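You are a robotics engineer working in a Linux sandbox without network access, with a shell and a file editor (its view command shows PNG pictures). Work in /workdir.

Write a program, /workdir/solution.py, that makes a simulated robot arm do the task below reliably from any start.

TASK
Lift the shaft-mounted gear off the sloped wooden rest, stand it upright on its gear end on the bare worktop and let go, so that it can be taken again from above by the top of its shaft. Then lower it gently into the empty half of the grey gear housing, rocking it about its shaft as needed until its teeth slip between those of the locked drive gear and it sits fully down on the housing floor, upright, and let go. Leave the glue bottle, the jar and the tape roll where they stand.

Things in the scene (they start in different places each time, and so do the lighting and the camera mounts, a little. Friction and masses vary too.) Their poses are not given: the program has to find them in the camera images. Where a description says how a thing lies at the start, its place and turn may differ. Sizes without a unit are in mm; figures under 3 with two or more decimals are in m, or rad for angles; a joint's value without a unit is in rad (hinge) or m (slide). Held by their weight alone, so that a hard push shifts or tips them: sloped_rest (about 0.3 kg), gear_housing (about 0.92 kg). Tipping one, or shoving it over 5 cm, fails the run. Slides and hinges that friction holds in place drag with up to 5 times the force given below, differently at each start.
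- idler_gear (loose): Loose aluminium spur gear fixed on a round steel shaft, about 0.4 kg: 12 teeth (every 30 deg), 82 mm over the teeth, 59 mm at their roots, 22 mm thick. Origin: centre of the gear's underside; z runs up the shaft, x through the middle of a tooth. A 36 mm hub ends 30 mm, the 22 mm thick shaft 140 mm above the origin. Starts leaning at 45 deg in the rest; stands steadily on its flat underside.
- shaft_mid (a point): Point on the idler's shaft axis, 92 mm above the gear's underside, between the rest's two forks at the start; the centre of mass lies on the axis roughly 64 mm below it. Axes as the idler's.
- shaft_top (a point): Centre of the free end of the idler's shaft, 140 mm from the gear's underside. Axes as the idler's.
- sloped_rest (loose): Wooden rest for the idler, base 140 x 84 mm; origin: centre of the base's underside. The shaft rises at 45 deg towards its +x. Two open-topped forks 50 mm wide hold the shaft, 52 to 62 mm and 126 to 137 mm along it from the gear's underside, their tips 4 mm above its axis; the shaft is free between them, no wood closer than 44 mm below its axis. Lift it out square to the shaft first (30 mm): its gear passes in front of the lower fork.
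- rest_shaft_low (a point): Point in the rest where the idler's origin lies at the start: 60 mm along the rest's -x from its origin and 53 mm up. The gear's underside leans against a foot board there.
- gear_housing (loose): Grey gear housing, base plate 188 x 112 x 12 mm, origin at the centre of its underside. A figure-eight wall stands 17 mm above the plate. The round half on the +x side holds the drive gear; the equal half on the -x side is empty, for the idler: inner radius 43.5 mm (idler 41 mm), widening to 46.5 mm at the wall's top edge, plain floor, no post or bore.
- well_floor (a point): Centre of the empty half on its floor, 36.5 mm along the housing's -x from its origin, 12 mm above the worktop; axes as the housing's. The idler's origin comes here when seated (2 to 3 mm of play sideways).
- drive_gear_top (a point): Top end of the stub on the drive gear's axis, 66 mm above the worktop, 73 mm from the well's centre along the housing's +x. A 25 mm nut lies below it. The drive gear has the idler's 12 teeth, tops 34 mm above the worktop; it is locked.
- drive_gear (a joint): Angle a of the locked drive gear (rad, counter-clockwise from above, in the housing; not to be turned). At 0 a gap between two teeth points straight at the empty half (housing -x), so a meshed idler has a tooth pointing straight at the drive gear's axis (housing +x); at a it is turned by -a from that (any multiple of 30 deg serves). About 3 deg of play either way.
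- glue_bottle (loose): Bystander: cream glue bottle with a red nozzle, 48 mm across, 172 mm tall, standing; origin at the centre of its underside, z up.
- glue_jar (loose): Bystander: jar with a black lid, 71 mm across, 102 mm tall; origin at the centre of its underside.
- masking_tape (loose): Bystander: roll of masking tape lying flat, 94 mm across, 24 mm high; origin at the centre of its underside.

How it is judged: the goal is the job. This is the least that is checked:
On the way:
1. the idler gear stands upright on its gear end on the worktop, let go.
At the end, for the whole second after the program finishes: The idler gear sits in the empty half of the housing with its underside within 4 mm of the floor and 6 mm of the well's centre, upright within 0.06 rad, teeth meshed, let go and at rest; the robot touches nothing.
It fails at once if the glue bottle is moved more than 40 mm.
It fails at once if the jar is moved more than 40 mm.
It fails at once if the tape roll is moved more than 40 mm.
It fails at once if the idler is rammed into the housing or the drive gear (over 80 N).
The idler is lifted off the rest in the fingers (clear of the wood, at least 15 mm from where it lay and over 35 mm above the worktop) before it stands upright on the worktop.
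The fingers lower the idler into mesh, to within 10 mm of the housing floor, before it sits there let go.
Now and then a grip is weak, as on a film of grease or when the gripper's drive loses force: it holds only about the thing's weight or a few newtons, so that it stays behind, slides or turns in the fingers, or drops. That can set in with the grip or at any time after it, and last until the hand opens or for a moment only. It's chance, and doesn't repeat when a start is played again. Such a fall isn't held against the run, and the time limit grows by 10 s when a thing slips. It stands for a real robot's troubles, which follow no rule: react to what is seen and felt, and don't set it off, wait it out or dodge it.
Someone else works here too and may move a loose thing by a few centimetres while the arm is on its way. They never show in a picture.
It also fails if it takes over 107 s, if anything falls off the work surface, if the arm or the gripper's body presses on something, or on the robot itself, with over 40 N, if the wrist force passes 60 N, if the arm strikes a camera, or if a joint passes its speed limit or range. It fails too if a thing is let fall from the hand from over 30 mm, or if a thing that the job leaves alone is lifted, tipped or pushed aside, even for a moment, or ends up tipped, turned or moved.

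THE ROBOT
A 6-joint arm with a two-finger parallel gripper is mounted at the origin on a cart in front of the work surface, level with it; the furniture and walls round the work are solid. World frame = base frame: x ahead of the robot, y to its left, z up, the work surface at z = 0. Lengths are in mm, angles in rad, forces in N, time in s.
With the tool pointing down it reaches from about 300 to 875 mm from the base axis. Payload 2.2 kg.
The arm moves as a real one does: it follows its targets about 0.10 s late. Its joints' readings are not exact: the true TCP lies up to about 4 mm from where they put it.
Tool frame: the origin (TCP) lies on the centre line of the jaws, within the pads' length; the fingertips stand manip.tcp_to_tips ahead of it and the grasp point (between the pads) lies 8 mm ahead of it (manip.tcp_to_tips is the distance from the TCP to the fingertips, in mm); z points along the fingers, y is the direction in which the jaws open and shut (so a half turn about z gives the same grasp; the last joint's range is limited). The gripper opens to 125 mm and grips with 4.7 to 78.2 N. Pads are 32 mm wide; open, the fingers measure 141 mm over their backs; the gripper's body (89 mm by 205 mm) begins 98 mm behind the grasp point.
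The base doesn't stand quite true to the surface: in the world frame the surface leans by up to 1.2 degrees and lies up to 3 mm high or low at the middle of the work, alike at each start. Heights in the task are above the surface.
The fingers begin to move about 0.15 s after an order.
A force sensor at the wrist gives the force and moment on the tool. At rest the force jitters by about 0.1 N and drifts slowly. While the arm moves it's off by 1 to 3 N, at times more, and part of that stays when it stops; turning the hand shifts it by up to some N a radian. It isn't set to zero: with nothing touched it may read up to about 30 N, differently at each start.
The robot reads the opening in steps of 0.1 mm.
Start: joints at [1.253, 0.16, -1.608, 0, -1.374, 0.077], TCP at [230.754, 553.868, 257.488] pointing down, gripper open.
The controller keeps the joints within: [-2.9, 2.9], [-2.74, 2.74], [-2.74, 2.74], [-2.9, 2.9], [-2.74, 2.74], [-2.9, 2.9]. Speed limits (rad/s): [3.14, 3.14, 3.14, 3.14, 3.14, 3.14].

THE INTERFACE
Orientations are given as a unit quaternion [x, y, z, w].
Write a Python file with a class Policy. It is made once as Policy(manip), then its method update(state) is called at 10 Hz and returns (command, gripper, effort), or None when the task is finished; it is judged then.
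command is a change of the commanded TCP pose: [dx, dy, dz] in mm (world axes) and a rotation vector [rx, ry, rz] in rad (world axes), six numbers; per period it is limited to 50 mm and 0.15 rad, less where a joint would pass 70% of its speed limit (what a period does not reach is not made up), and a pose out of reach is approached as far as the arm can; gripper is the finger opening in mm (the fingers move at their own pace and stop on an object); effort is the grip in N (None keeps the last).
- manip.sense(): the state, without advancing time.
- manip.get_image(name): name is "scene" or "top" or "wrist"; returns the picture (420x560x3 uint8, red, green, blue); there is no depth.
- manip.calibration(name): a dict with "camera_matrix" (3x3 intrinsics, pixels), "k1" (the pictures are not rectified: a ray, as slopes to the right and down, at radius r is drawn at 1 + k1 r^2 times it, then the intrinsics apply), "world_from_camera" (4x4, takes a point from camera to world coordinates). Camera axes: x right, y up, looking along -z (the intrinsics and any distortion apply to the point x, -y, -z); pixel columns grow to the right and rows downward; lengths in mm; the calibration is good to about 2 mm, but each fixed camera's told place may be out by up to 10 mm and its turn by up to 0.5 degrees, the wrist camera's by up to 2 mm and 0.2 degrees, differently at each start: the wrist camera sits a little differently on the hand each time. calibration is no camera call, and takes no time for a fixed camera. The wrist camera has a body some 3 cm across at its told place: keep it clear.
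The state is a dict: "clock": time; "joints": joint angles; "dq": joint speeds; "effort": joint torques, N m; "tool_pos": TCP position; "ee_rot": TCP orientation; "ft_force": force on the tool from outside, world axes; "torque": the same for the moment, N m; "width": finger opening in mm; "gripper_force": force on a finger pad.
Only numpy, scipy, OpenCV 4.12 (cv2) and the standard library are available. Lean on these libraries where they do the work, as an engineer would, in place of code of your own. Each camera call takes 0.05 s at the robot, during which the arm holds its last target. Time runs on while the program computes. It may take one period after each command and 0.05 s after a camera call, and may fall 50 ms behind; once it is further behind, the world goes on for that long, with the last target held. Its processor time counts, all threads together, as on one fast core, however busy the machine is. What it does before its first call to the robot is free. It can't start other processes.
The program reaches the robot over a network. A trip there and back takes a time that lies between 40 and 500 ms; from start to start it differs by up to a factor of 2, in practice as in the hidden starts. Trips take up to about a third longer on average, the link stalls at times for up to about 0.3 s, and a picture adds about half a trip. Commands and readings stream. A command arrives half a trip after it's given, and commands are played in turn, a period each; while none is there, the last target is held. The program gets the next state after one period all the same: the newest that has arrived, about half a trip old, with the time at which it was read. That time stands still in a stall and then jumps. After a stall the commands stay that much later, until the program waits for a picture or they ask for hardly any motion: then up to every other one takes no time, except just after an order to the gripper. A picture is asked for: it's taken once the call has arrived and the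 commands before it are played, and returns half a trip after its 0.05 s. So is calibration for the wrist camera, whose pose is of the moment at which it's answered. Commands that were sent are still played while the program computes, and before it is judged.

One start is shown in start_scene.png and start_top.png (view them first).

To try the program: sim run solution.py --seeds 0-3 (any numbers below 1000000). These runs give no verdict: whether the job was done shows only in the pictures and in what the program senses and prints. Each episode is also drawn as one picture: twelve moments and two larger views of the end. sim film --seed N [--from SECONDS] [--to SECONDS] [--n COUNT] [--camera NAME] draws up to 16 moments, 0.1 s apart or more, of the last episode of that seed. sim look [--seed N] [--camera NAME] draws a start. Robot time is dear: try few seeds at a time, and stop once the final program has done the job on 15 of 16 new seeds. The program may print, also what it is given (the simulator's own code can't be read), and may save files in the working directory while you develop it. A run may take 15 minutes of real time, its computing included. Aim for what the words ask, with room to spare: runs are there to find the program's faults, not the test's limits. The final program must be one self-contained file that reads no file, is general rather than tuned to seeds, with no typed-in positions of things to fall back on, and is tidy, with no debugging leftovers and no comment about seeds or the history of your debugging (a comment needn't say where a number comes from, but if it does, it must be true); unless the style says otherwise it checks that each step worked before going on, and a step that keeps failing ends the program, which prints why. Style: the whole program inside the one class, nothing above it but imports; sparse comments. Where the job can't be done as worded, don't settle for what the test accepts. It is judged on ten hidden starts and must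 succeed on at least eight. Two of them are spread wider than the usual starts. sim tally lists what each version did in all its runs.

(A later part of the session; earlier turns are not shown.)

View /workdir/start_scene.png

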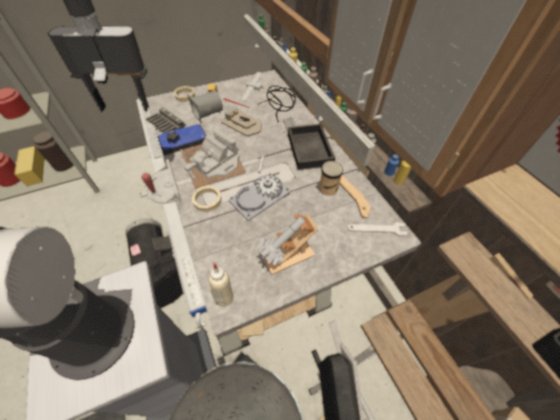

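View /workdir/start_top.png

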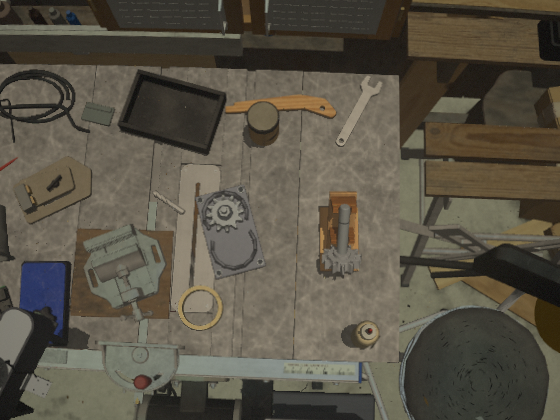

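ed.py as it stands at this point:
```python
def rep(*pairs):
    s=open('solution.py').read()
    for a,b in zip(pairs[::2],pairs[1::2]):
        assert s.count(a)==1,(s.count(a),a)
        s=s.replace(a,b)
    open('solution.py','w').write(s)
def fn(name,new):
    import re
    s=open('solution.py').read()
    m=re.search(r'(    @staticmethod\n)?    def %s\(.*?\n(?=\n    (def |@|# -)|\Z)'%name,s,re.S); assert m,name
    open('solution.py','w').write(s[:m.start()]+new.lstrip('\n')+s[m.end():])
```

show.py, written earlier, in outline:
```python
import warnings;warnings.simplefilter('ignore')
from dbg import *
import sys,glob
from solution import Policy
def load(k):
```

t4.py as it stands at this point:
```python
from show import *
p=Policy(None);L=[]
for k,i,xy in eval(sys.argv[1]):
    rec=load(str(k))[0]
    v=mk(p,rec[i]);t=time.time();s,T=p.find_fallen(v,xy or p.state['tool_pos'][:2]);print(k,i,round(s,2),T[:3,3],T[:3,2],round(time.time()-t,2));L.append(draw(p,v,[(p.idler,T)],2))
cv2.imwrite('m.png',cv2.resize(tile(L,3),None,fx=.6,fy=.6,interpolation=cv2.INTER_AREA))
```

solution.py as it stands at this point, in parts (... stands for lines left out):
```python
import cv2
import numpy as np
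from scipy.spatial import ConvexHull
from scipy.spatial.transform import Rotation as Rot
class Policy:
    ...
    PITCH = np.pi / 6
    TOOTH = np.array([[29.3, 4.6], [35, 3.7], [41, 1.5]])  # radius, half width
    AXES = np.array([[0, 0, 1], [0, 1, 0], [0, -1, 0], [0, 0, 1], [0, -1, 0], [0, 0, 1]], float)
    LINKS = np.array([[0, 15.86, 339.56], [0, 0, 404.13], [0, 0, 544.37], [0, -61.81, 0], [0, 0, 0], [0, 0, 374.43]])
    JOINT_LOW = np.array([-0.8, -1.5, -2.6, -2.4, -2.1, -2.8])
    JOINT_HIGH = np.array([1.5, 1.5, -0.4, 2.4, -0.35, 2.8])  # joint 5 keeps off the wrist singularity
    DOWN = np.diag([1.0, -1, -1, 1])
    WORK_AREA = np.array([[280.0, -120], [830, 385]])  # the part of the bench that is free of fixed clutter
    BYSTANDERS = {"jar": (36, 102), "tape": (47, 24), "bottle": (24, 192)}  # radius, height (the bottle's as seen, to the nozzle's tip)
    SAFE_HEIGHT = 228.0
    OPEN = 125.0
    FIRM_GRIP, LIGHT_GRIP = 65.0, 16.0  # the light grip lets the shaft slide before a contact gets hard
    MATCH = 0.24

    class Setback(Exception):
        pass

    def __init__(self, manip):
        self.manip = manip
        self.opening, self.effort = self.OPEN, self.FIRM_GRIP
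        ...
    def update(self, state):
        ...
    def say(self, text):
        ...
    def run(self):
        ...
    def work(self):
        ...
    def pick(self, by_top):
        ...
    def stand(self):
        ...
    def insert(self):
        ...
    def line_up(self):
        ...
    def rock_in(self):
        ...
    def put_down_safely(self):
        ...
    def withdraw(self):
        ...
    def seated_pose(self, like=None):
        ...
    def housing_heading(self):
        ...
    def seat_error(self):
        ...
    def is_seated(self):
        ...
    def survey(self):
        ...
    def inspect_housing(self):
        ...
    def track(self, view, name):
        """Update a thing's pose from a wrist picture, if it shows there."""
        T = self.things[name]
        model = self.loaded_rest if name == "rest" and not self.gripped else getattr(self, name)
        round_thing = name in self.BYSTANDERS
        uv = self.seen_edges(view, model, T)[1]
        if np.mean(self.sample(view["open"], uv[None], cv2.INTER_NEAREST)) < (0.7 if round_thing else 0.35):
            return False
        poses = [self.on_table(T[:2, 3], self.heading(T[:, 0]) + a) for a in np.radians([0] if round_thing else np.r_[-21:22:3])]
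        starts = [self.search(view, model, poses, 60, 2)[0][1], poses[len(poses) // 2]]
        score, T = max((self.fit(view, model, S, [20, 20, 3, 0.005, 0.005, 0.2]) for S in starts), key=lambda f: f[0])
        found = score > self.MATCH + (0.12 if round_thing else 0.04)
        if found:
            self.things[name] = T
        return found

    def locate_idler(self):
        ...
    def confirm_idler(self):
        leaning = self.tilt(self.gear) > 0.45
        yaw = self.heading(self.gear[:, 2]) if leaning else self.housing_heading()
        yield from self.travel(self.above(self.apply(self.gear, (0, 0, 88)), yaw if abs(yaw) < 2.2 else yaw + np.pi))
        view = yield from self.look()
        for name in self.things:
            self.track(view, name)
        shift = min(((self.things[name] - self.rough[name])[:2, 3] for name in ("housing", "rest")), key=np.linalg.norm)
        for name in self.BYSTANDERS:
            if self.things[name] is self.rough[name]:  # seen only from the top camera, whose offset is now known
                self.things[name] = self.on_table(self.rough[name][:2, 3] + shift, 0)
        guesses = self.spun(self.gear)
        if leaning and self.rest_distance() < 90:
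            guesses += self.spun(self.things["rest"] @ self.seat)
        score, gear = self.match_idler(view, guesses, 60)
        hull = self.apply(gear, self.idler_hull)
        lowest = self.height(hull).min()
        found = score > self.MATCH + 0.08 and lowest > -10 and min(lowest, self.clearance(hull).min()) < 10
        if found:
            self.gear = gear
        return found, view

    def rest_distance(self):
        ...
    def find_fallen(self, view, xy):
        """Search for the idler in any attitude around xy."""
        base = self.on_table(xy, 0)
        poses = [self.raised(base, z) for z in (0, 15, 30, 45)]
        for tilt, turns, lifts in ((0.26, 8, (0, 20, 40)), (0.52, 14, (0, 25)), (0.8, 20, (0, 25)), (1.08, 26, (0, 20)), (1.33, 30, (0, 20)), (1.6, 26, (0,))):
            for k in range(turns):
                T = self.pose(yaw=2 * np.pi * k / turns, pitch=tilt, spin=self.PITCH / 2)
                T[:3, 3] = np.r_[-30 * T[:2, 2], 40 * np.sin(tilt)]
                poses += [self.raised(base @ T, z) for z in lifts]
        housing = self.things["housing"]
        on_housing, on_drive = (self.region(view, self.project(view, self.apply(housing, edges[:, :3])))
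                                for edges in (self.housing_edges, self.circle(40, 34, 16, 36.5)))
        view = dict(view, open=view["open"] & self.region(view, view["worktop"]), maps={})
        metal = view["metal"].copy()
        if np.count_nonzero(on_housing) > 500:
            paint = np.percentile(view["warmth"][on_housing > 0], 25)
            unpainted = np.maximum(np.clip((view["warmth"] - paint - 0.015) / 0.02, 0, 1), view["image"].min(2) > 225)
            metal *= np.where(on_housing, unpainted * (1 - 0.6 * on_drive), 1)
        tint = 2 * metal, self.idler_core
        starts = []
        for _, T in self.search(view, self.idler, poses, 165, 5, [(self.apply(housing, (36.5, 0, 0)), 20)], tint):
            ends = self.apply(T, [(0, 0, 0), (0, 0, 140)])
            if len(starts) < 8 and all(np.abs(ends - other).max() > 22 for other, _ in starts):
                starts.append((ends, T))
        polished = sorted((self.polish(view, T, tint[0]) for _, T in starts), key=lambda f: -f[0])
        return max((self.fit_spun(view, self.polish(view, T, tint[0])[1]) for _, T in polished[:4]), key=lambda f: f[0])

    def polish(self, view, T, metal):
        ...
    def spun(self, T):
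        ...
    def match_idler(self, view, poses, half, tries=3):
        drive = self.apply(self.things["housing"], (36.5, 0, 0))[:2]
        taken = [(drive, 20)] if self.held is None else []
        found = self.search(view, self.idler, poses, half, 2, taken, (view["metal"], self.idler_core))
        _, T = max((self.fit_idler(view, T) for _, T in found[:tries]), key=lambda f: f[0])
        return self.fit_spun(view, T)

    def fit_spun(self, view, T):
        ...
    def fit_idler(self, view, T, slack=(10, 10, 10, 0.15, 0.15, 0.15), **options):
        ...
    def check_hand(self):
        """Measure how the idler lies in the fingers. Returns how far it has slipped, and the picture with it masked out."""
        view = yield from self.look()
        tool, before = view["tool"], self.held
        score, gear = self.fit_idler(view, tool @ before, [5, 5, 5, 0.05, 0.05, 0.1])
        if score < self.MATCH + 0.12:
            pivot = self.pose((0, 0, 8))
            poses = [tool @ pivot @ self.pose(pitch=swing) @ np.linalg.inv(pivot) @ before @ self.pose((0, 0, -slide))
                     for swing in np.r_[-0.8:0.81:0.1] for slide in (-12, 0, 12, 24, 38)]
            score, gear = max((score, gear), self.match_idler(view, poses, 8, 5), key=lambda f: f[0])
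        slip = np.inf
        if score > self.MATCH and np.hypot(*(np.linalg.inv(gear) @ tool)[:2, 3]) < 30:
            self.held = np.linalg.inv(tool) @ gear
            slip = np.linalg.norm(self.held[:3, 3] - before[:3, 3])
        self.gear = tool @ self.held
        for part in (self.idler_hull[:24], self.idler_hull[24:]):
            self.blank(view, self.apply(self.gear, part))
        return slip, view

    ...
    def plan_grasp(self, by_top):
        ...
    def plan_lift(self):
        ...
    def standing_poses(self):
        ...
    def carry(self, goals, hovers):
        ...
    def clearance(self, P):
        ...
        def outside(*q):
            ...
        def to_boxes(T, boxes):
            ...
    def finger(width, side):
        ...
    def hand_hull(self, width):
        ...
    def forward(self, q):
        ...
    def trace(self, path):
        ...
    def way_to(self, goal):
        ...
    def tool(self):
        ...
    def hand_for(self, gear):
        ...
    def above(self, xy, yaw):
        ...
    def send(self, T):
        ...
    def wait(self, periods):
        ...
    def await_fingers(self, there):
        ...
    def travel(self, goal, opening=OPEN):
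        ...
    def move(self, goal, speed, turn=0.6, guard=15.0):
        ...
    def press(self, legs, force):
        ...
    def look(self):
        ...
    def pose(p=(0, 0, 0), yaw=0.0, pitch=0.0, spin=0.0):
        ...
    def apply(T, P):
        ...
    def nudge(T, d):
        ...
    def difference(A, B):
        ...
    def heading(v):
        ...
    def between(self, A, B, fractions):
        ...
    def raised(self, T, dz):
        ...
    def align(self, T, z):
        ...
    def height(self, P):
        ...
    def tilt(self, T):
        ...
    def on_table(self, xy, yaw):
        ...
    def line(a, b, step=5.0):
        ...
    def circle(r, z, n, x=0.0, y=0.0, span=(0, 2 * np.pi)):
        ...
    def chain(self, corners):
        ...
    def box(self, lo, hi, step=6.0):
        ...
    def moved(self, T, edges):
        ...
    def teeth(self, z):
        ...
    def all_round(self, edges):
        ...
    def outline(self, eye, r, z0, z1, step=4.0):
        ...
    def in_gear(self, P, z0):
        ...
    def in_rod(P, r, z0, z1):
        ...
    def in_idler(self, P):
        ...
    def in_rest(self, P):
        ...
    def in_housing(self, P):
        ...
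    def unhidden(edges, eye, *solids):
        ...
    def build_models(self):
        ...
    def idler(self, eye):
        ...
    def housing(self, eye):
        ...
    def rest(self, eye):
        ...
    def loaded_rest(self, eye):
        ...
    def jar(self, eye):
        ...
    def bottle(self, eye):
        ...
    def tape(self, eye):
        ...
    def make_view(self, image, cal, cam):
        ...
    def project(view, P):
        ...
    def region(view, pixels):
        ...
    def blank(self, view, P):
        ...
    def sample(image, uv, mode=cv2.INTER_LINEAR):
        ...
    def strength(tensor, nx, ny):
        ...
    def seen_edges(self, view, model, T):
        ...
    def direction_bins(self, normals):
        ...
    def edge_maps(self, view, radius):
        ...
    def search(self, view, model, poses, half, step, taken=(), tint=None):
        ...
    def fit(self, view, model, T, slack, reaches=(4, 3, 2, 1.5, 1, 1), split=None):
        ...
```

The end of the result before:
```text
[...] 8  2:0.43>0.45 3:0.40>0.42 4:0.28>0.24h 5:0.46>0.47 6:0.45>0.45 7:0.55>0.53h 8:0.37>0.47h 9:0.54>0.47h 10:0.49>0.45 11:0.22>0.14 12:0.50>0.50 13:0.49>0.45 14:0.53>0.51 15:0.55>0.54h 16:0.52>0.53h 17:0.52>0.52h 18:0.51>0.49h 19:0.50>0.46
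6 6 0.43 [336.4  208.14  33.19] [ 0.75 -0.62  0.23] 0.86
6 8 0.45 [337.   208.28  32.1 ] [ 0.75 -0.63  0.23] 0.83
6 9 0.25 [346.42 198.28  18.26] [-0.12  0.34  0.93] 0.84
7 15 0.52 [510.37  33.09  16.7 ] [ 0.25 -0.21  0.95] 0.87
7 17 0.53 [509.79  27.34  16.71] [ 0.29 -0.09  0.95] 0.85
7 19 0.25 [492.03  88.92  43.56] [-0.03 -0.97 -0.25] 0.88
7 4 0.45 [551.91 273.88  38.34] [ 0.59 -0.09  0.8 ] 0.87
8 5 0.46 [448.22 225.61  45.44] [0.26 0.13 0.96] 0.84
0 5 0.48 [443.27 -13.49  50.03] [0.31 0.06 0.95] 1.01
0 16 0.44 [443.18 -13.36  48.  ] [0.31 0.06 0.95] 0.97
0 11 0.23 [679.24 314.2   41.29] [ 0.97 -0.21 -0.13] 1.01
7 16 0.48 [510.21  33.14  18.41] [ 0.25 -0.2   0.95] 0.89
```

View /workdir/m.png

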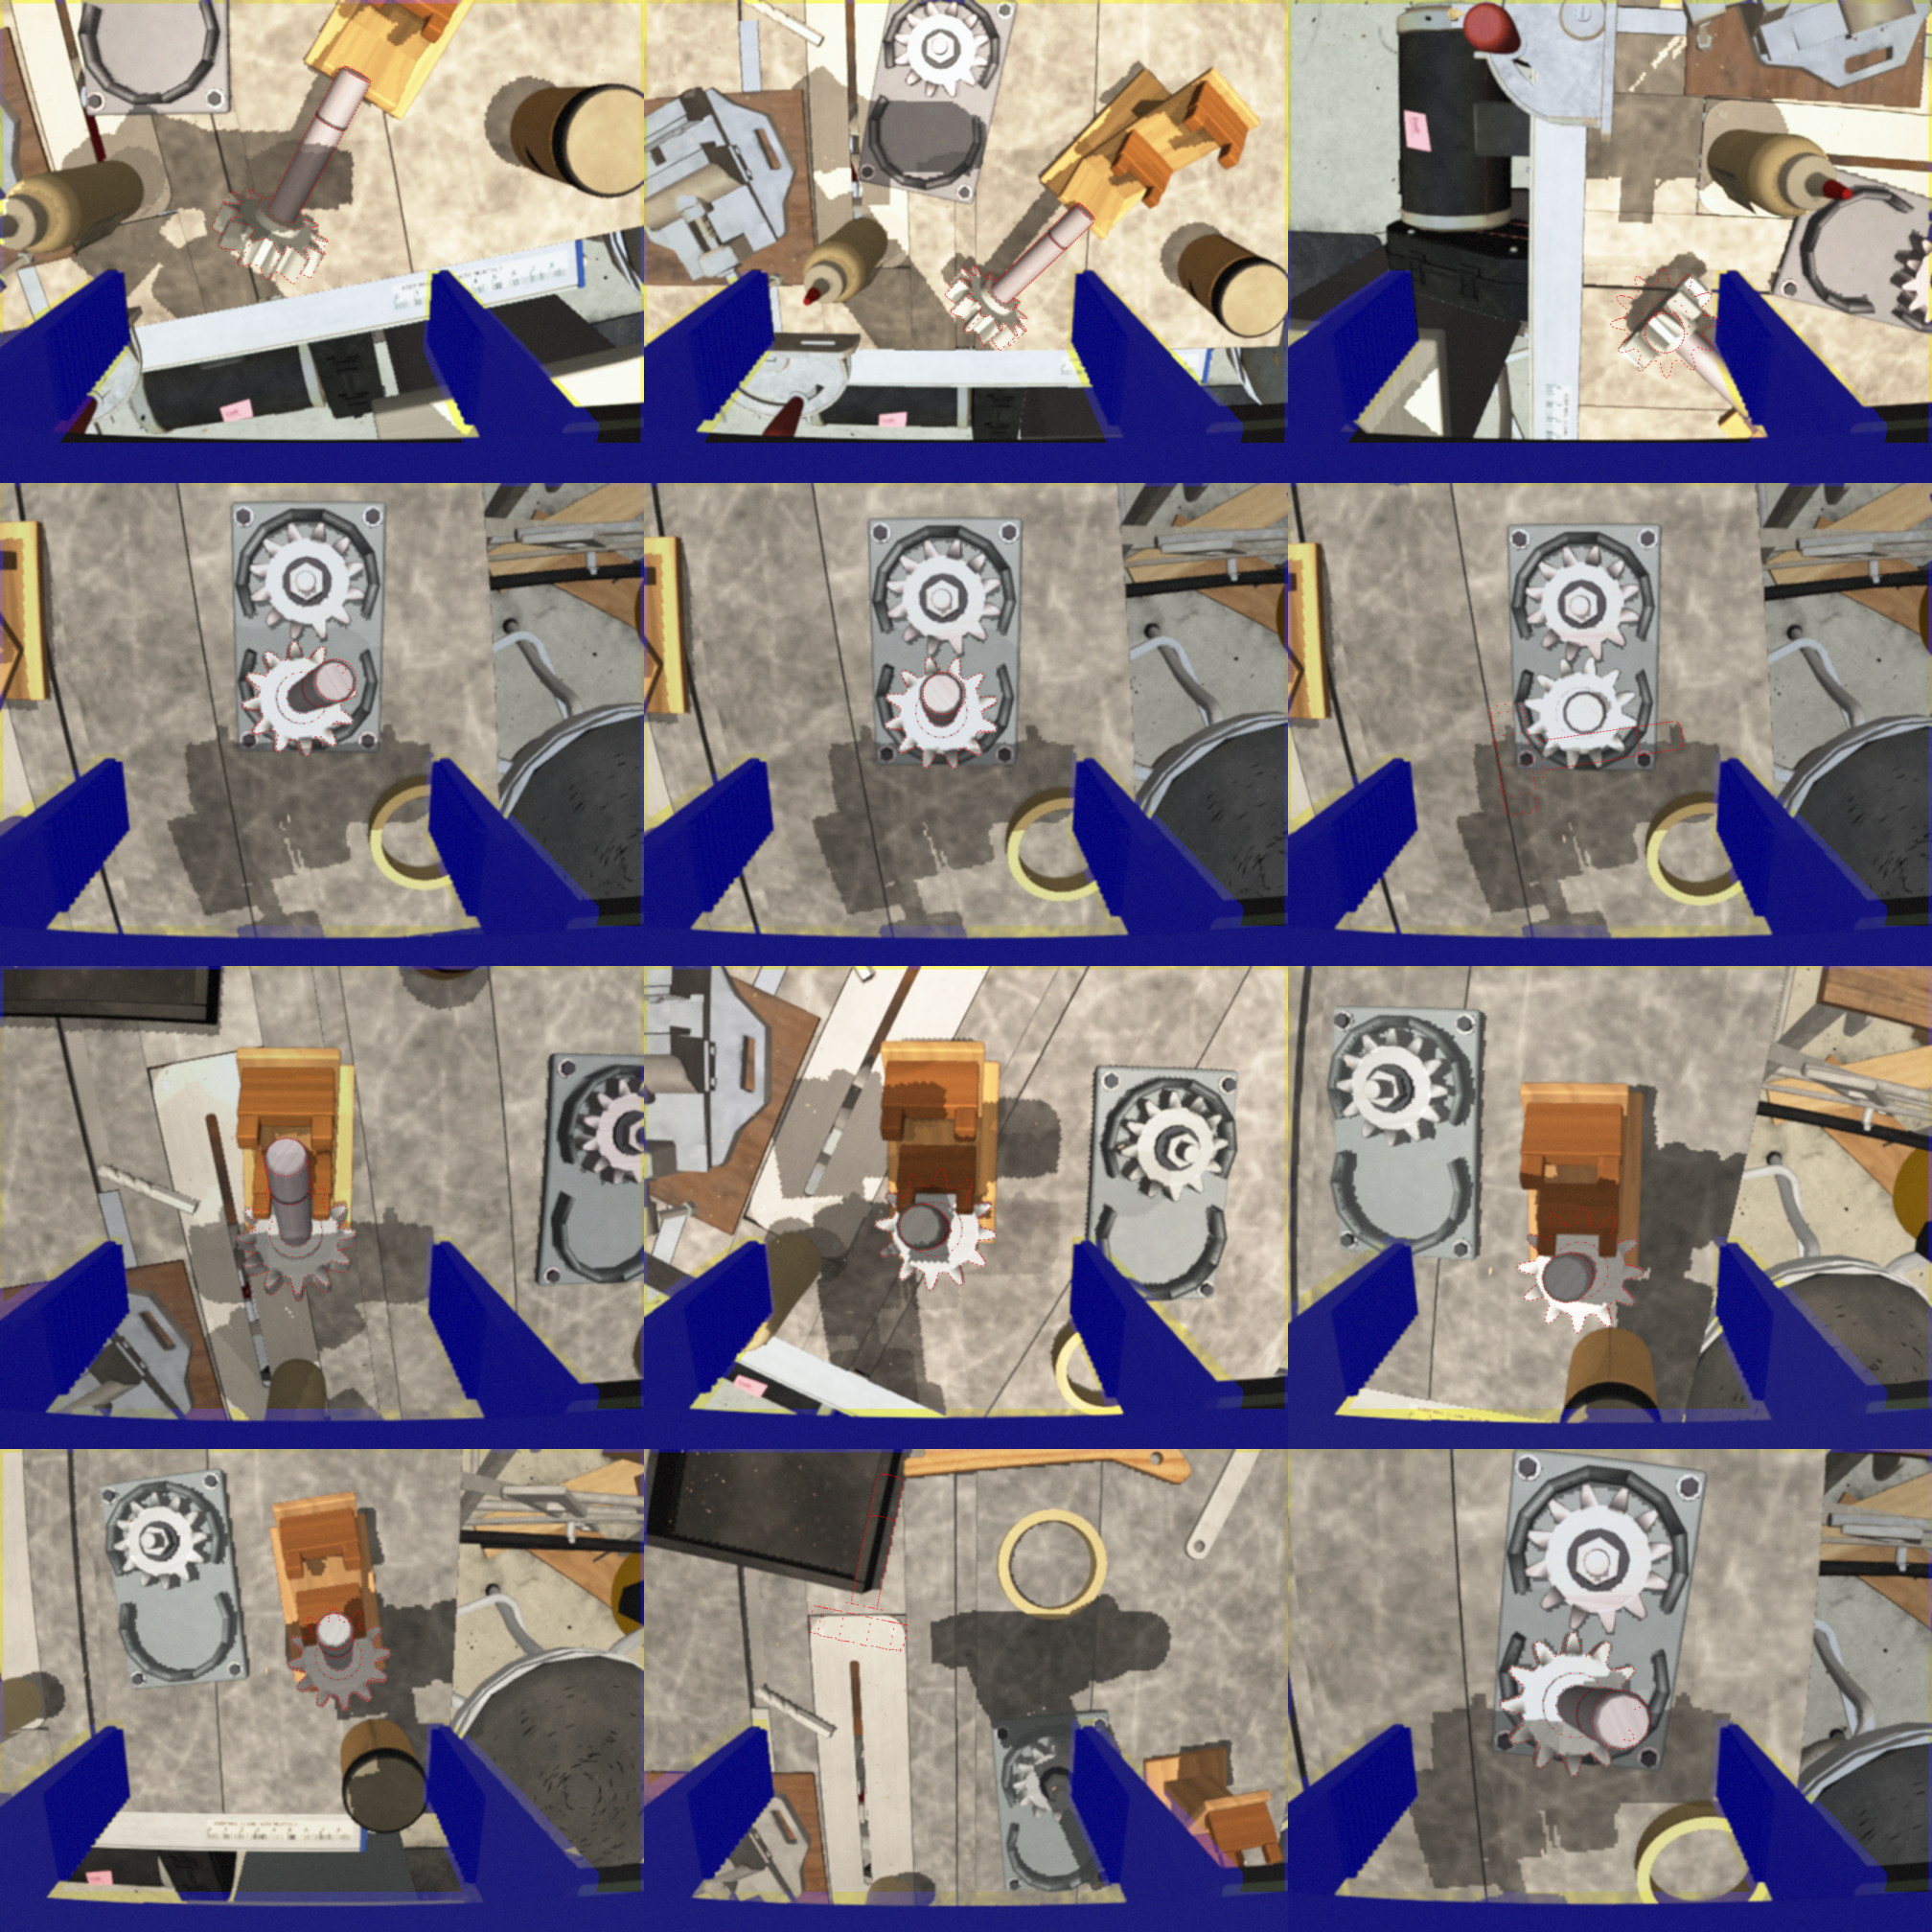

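```bash
cd /workdir; python3 - <<'E'
from ed import *
rep('''        return self.fit_spun(view, T)

    def fit_spun''','''        best = self.fit_spun(view, T)
        if best[0] < self.SURE + 0.03:
            leans = [self.nudge(best[1], [0, 0, 0, a, b, 0]) for a, b in ((0, 0), (0.2, 0), (-0.2, 0), (0, 0.2), (0, -0.2))]
            best = max(best, self.best_polished(view, leans, view["metal"], 2), key=lambda f: f[0])
        return best

    def best_polished(self, view, poses, metal, tries):
        polished = sorted((self.polish(view, T, metal) for T in poses), key=lambda f: -f[0])
        return max((self.fit_spun(view, self.polish(view, T, metal)[1]) for _, T in polished[:tries]), key=lambda f: f[0])

    def fit_spun''',
'''        polished = sorted((self.polish(view, T, tint[0]) for _, T in starts), key=lambda f: -f[0])
        return max((self.fit_spun(view, self.polish(view, T, tint[0])[1]) for _, T in polished[:4]), key=lambda f: f[0])
''','''        return self.best_polished(view, [T for _, T in starts], tint[0], 4)
''',
'''            unpainted = np.maximum(np.clip((view["warmth"] - paint - 0.015) / 0.02, 0, 1), view["image"].min(2) > 225)
''','''            bright = view["image"][..., 1] > 1.2 * np.median(view["image"][on_housing > 0, 1])
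            unpainted = np.maximum(np.clip((view["warmth"] - paint - 0.015) / 0.02, 0, 1), bright)
''',
'len(starts) < 8','len(starts) < 10',
'    MATCH = 0.24\n','    MATCH, SURE = 0.27, 0.35  # edge scores of a likely and of a trusted match\n',
'self.MATCH + (0.12 if round_thing else 0.04)','(self.SURE if round_thing else self.MATCH)',
'score > self.MATCH + 0.08 and','score > self.SURE and',
'score < self.MATCH + 0.12:','score < self.SURE + 0.03:')
E
cat > t10.py <<'E'
from show import *
p=Policy(None);L=[]
for k,i in [(7,15),(7,17),(7,19),(7,20),(7,21),(8,4),(8,8),(8,11),(7,22)]:
    r=load(str(k))[0][i];v=mk(p,r);t=time.time()
    if p.held is None: s,T=p.match_idler(v,p.spun(p.gear),60)
    else:
        def look(): return v;yield
        p.look=look
        try: next(p.check_hand())
        except StopIteration as e: s=e.value[0];T=p.gear
    print(k,i,s,T[:3,3],T[:3,2],time.time()-t);L.append(draw(p,mk(p,r),[(p.idler,T)],2))
cv2.imwrite('m.png',cv2.resize(tile(L,3),None,fx=.6,fy=.6,interpolation=cv2.INTER_AREA))
E
python3 t4.py "[(6,6,0),(6,8,0),(7,15,0),(7,17,0),(7,19,0)]"; python3 t10.py
```

View /workdir/m.png

```text
6 6 0.43 [336.4  208.14  33.19] [ 0.75 -0.62  0.23] 1.02
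6 8 0.45 [337.   208.28  32.1 ] [ 0.75 -0.63  0.23] 0.96
7 15 0.53 [510.34  33.09  16.48] [ 0.25 -0.21  0.95] 0.91
7 17 0.52 [510.09  27.02  17.04] [ 0.28 -0.07  0.96] 0.93
7 19 0.62 [515.47  26.6   18.  ] [ 0.21 -0.09  0.97] 0.95
7 15 0.45684659921667115 [510.65  32.68  17.13] [ 0.24 -0.19  0.95] 0.41952013969421387
7 17 0.5186466916567402 [510.01  27.05  16.69] [ 0.28 -0.07  0.96] 0.3992350101470947
7 19 0.5950680842551935 [514.43  26.77  13.31] [ 0.21 -0.08  0.97] 0.3625509738922119
7 20 0.4553883821384878 [514.1   27.29  15.61] [ 0.21 -0.1   0.97] 0.3825235366821289
7 21 2.8233524995925277 [514.38  26.79  43.7 ] [ 0.22 -0.07  0.97] 0.41688060760498047
8 4 34.790218901760255 [433.55 220.1   40.57] [0.34 0.18 0.92] 0.6207356452941895
8 8 6.215261136086929 [351.45 183.98  16.41] [-0.01  0.01  1.  ] 0.46637415885925293
8 11 0.18446874463187313 [353.25 240.8   21.1 ] [ 0.07 -0.99 -0.09] 0.4776756763458252
7 22 3.962157825003009 [520.68  23.03  73.09] [ 0.08 -0.    1.  ] 0.45668768882751465
```

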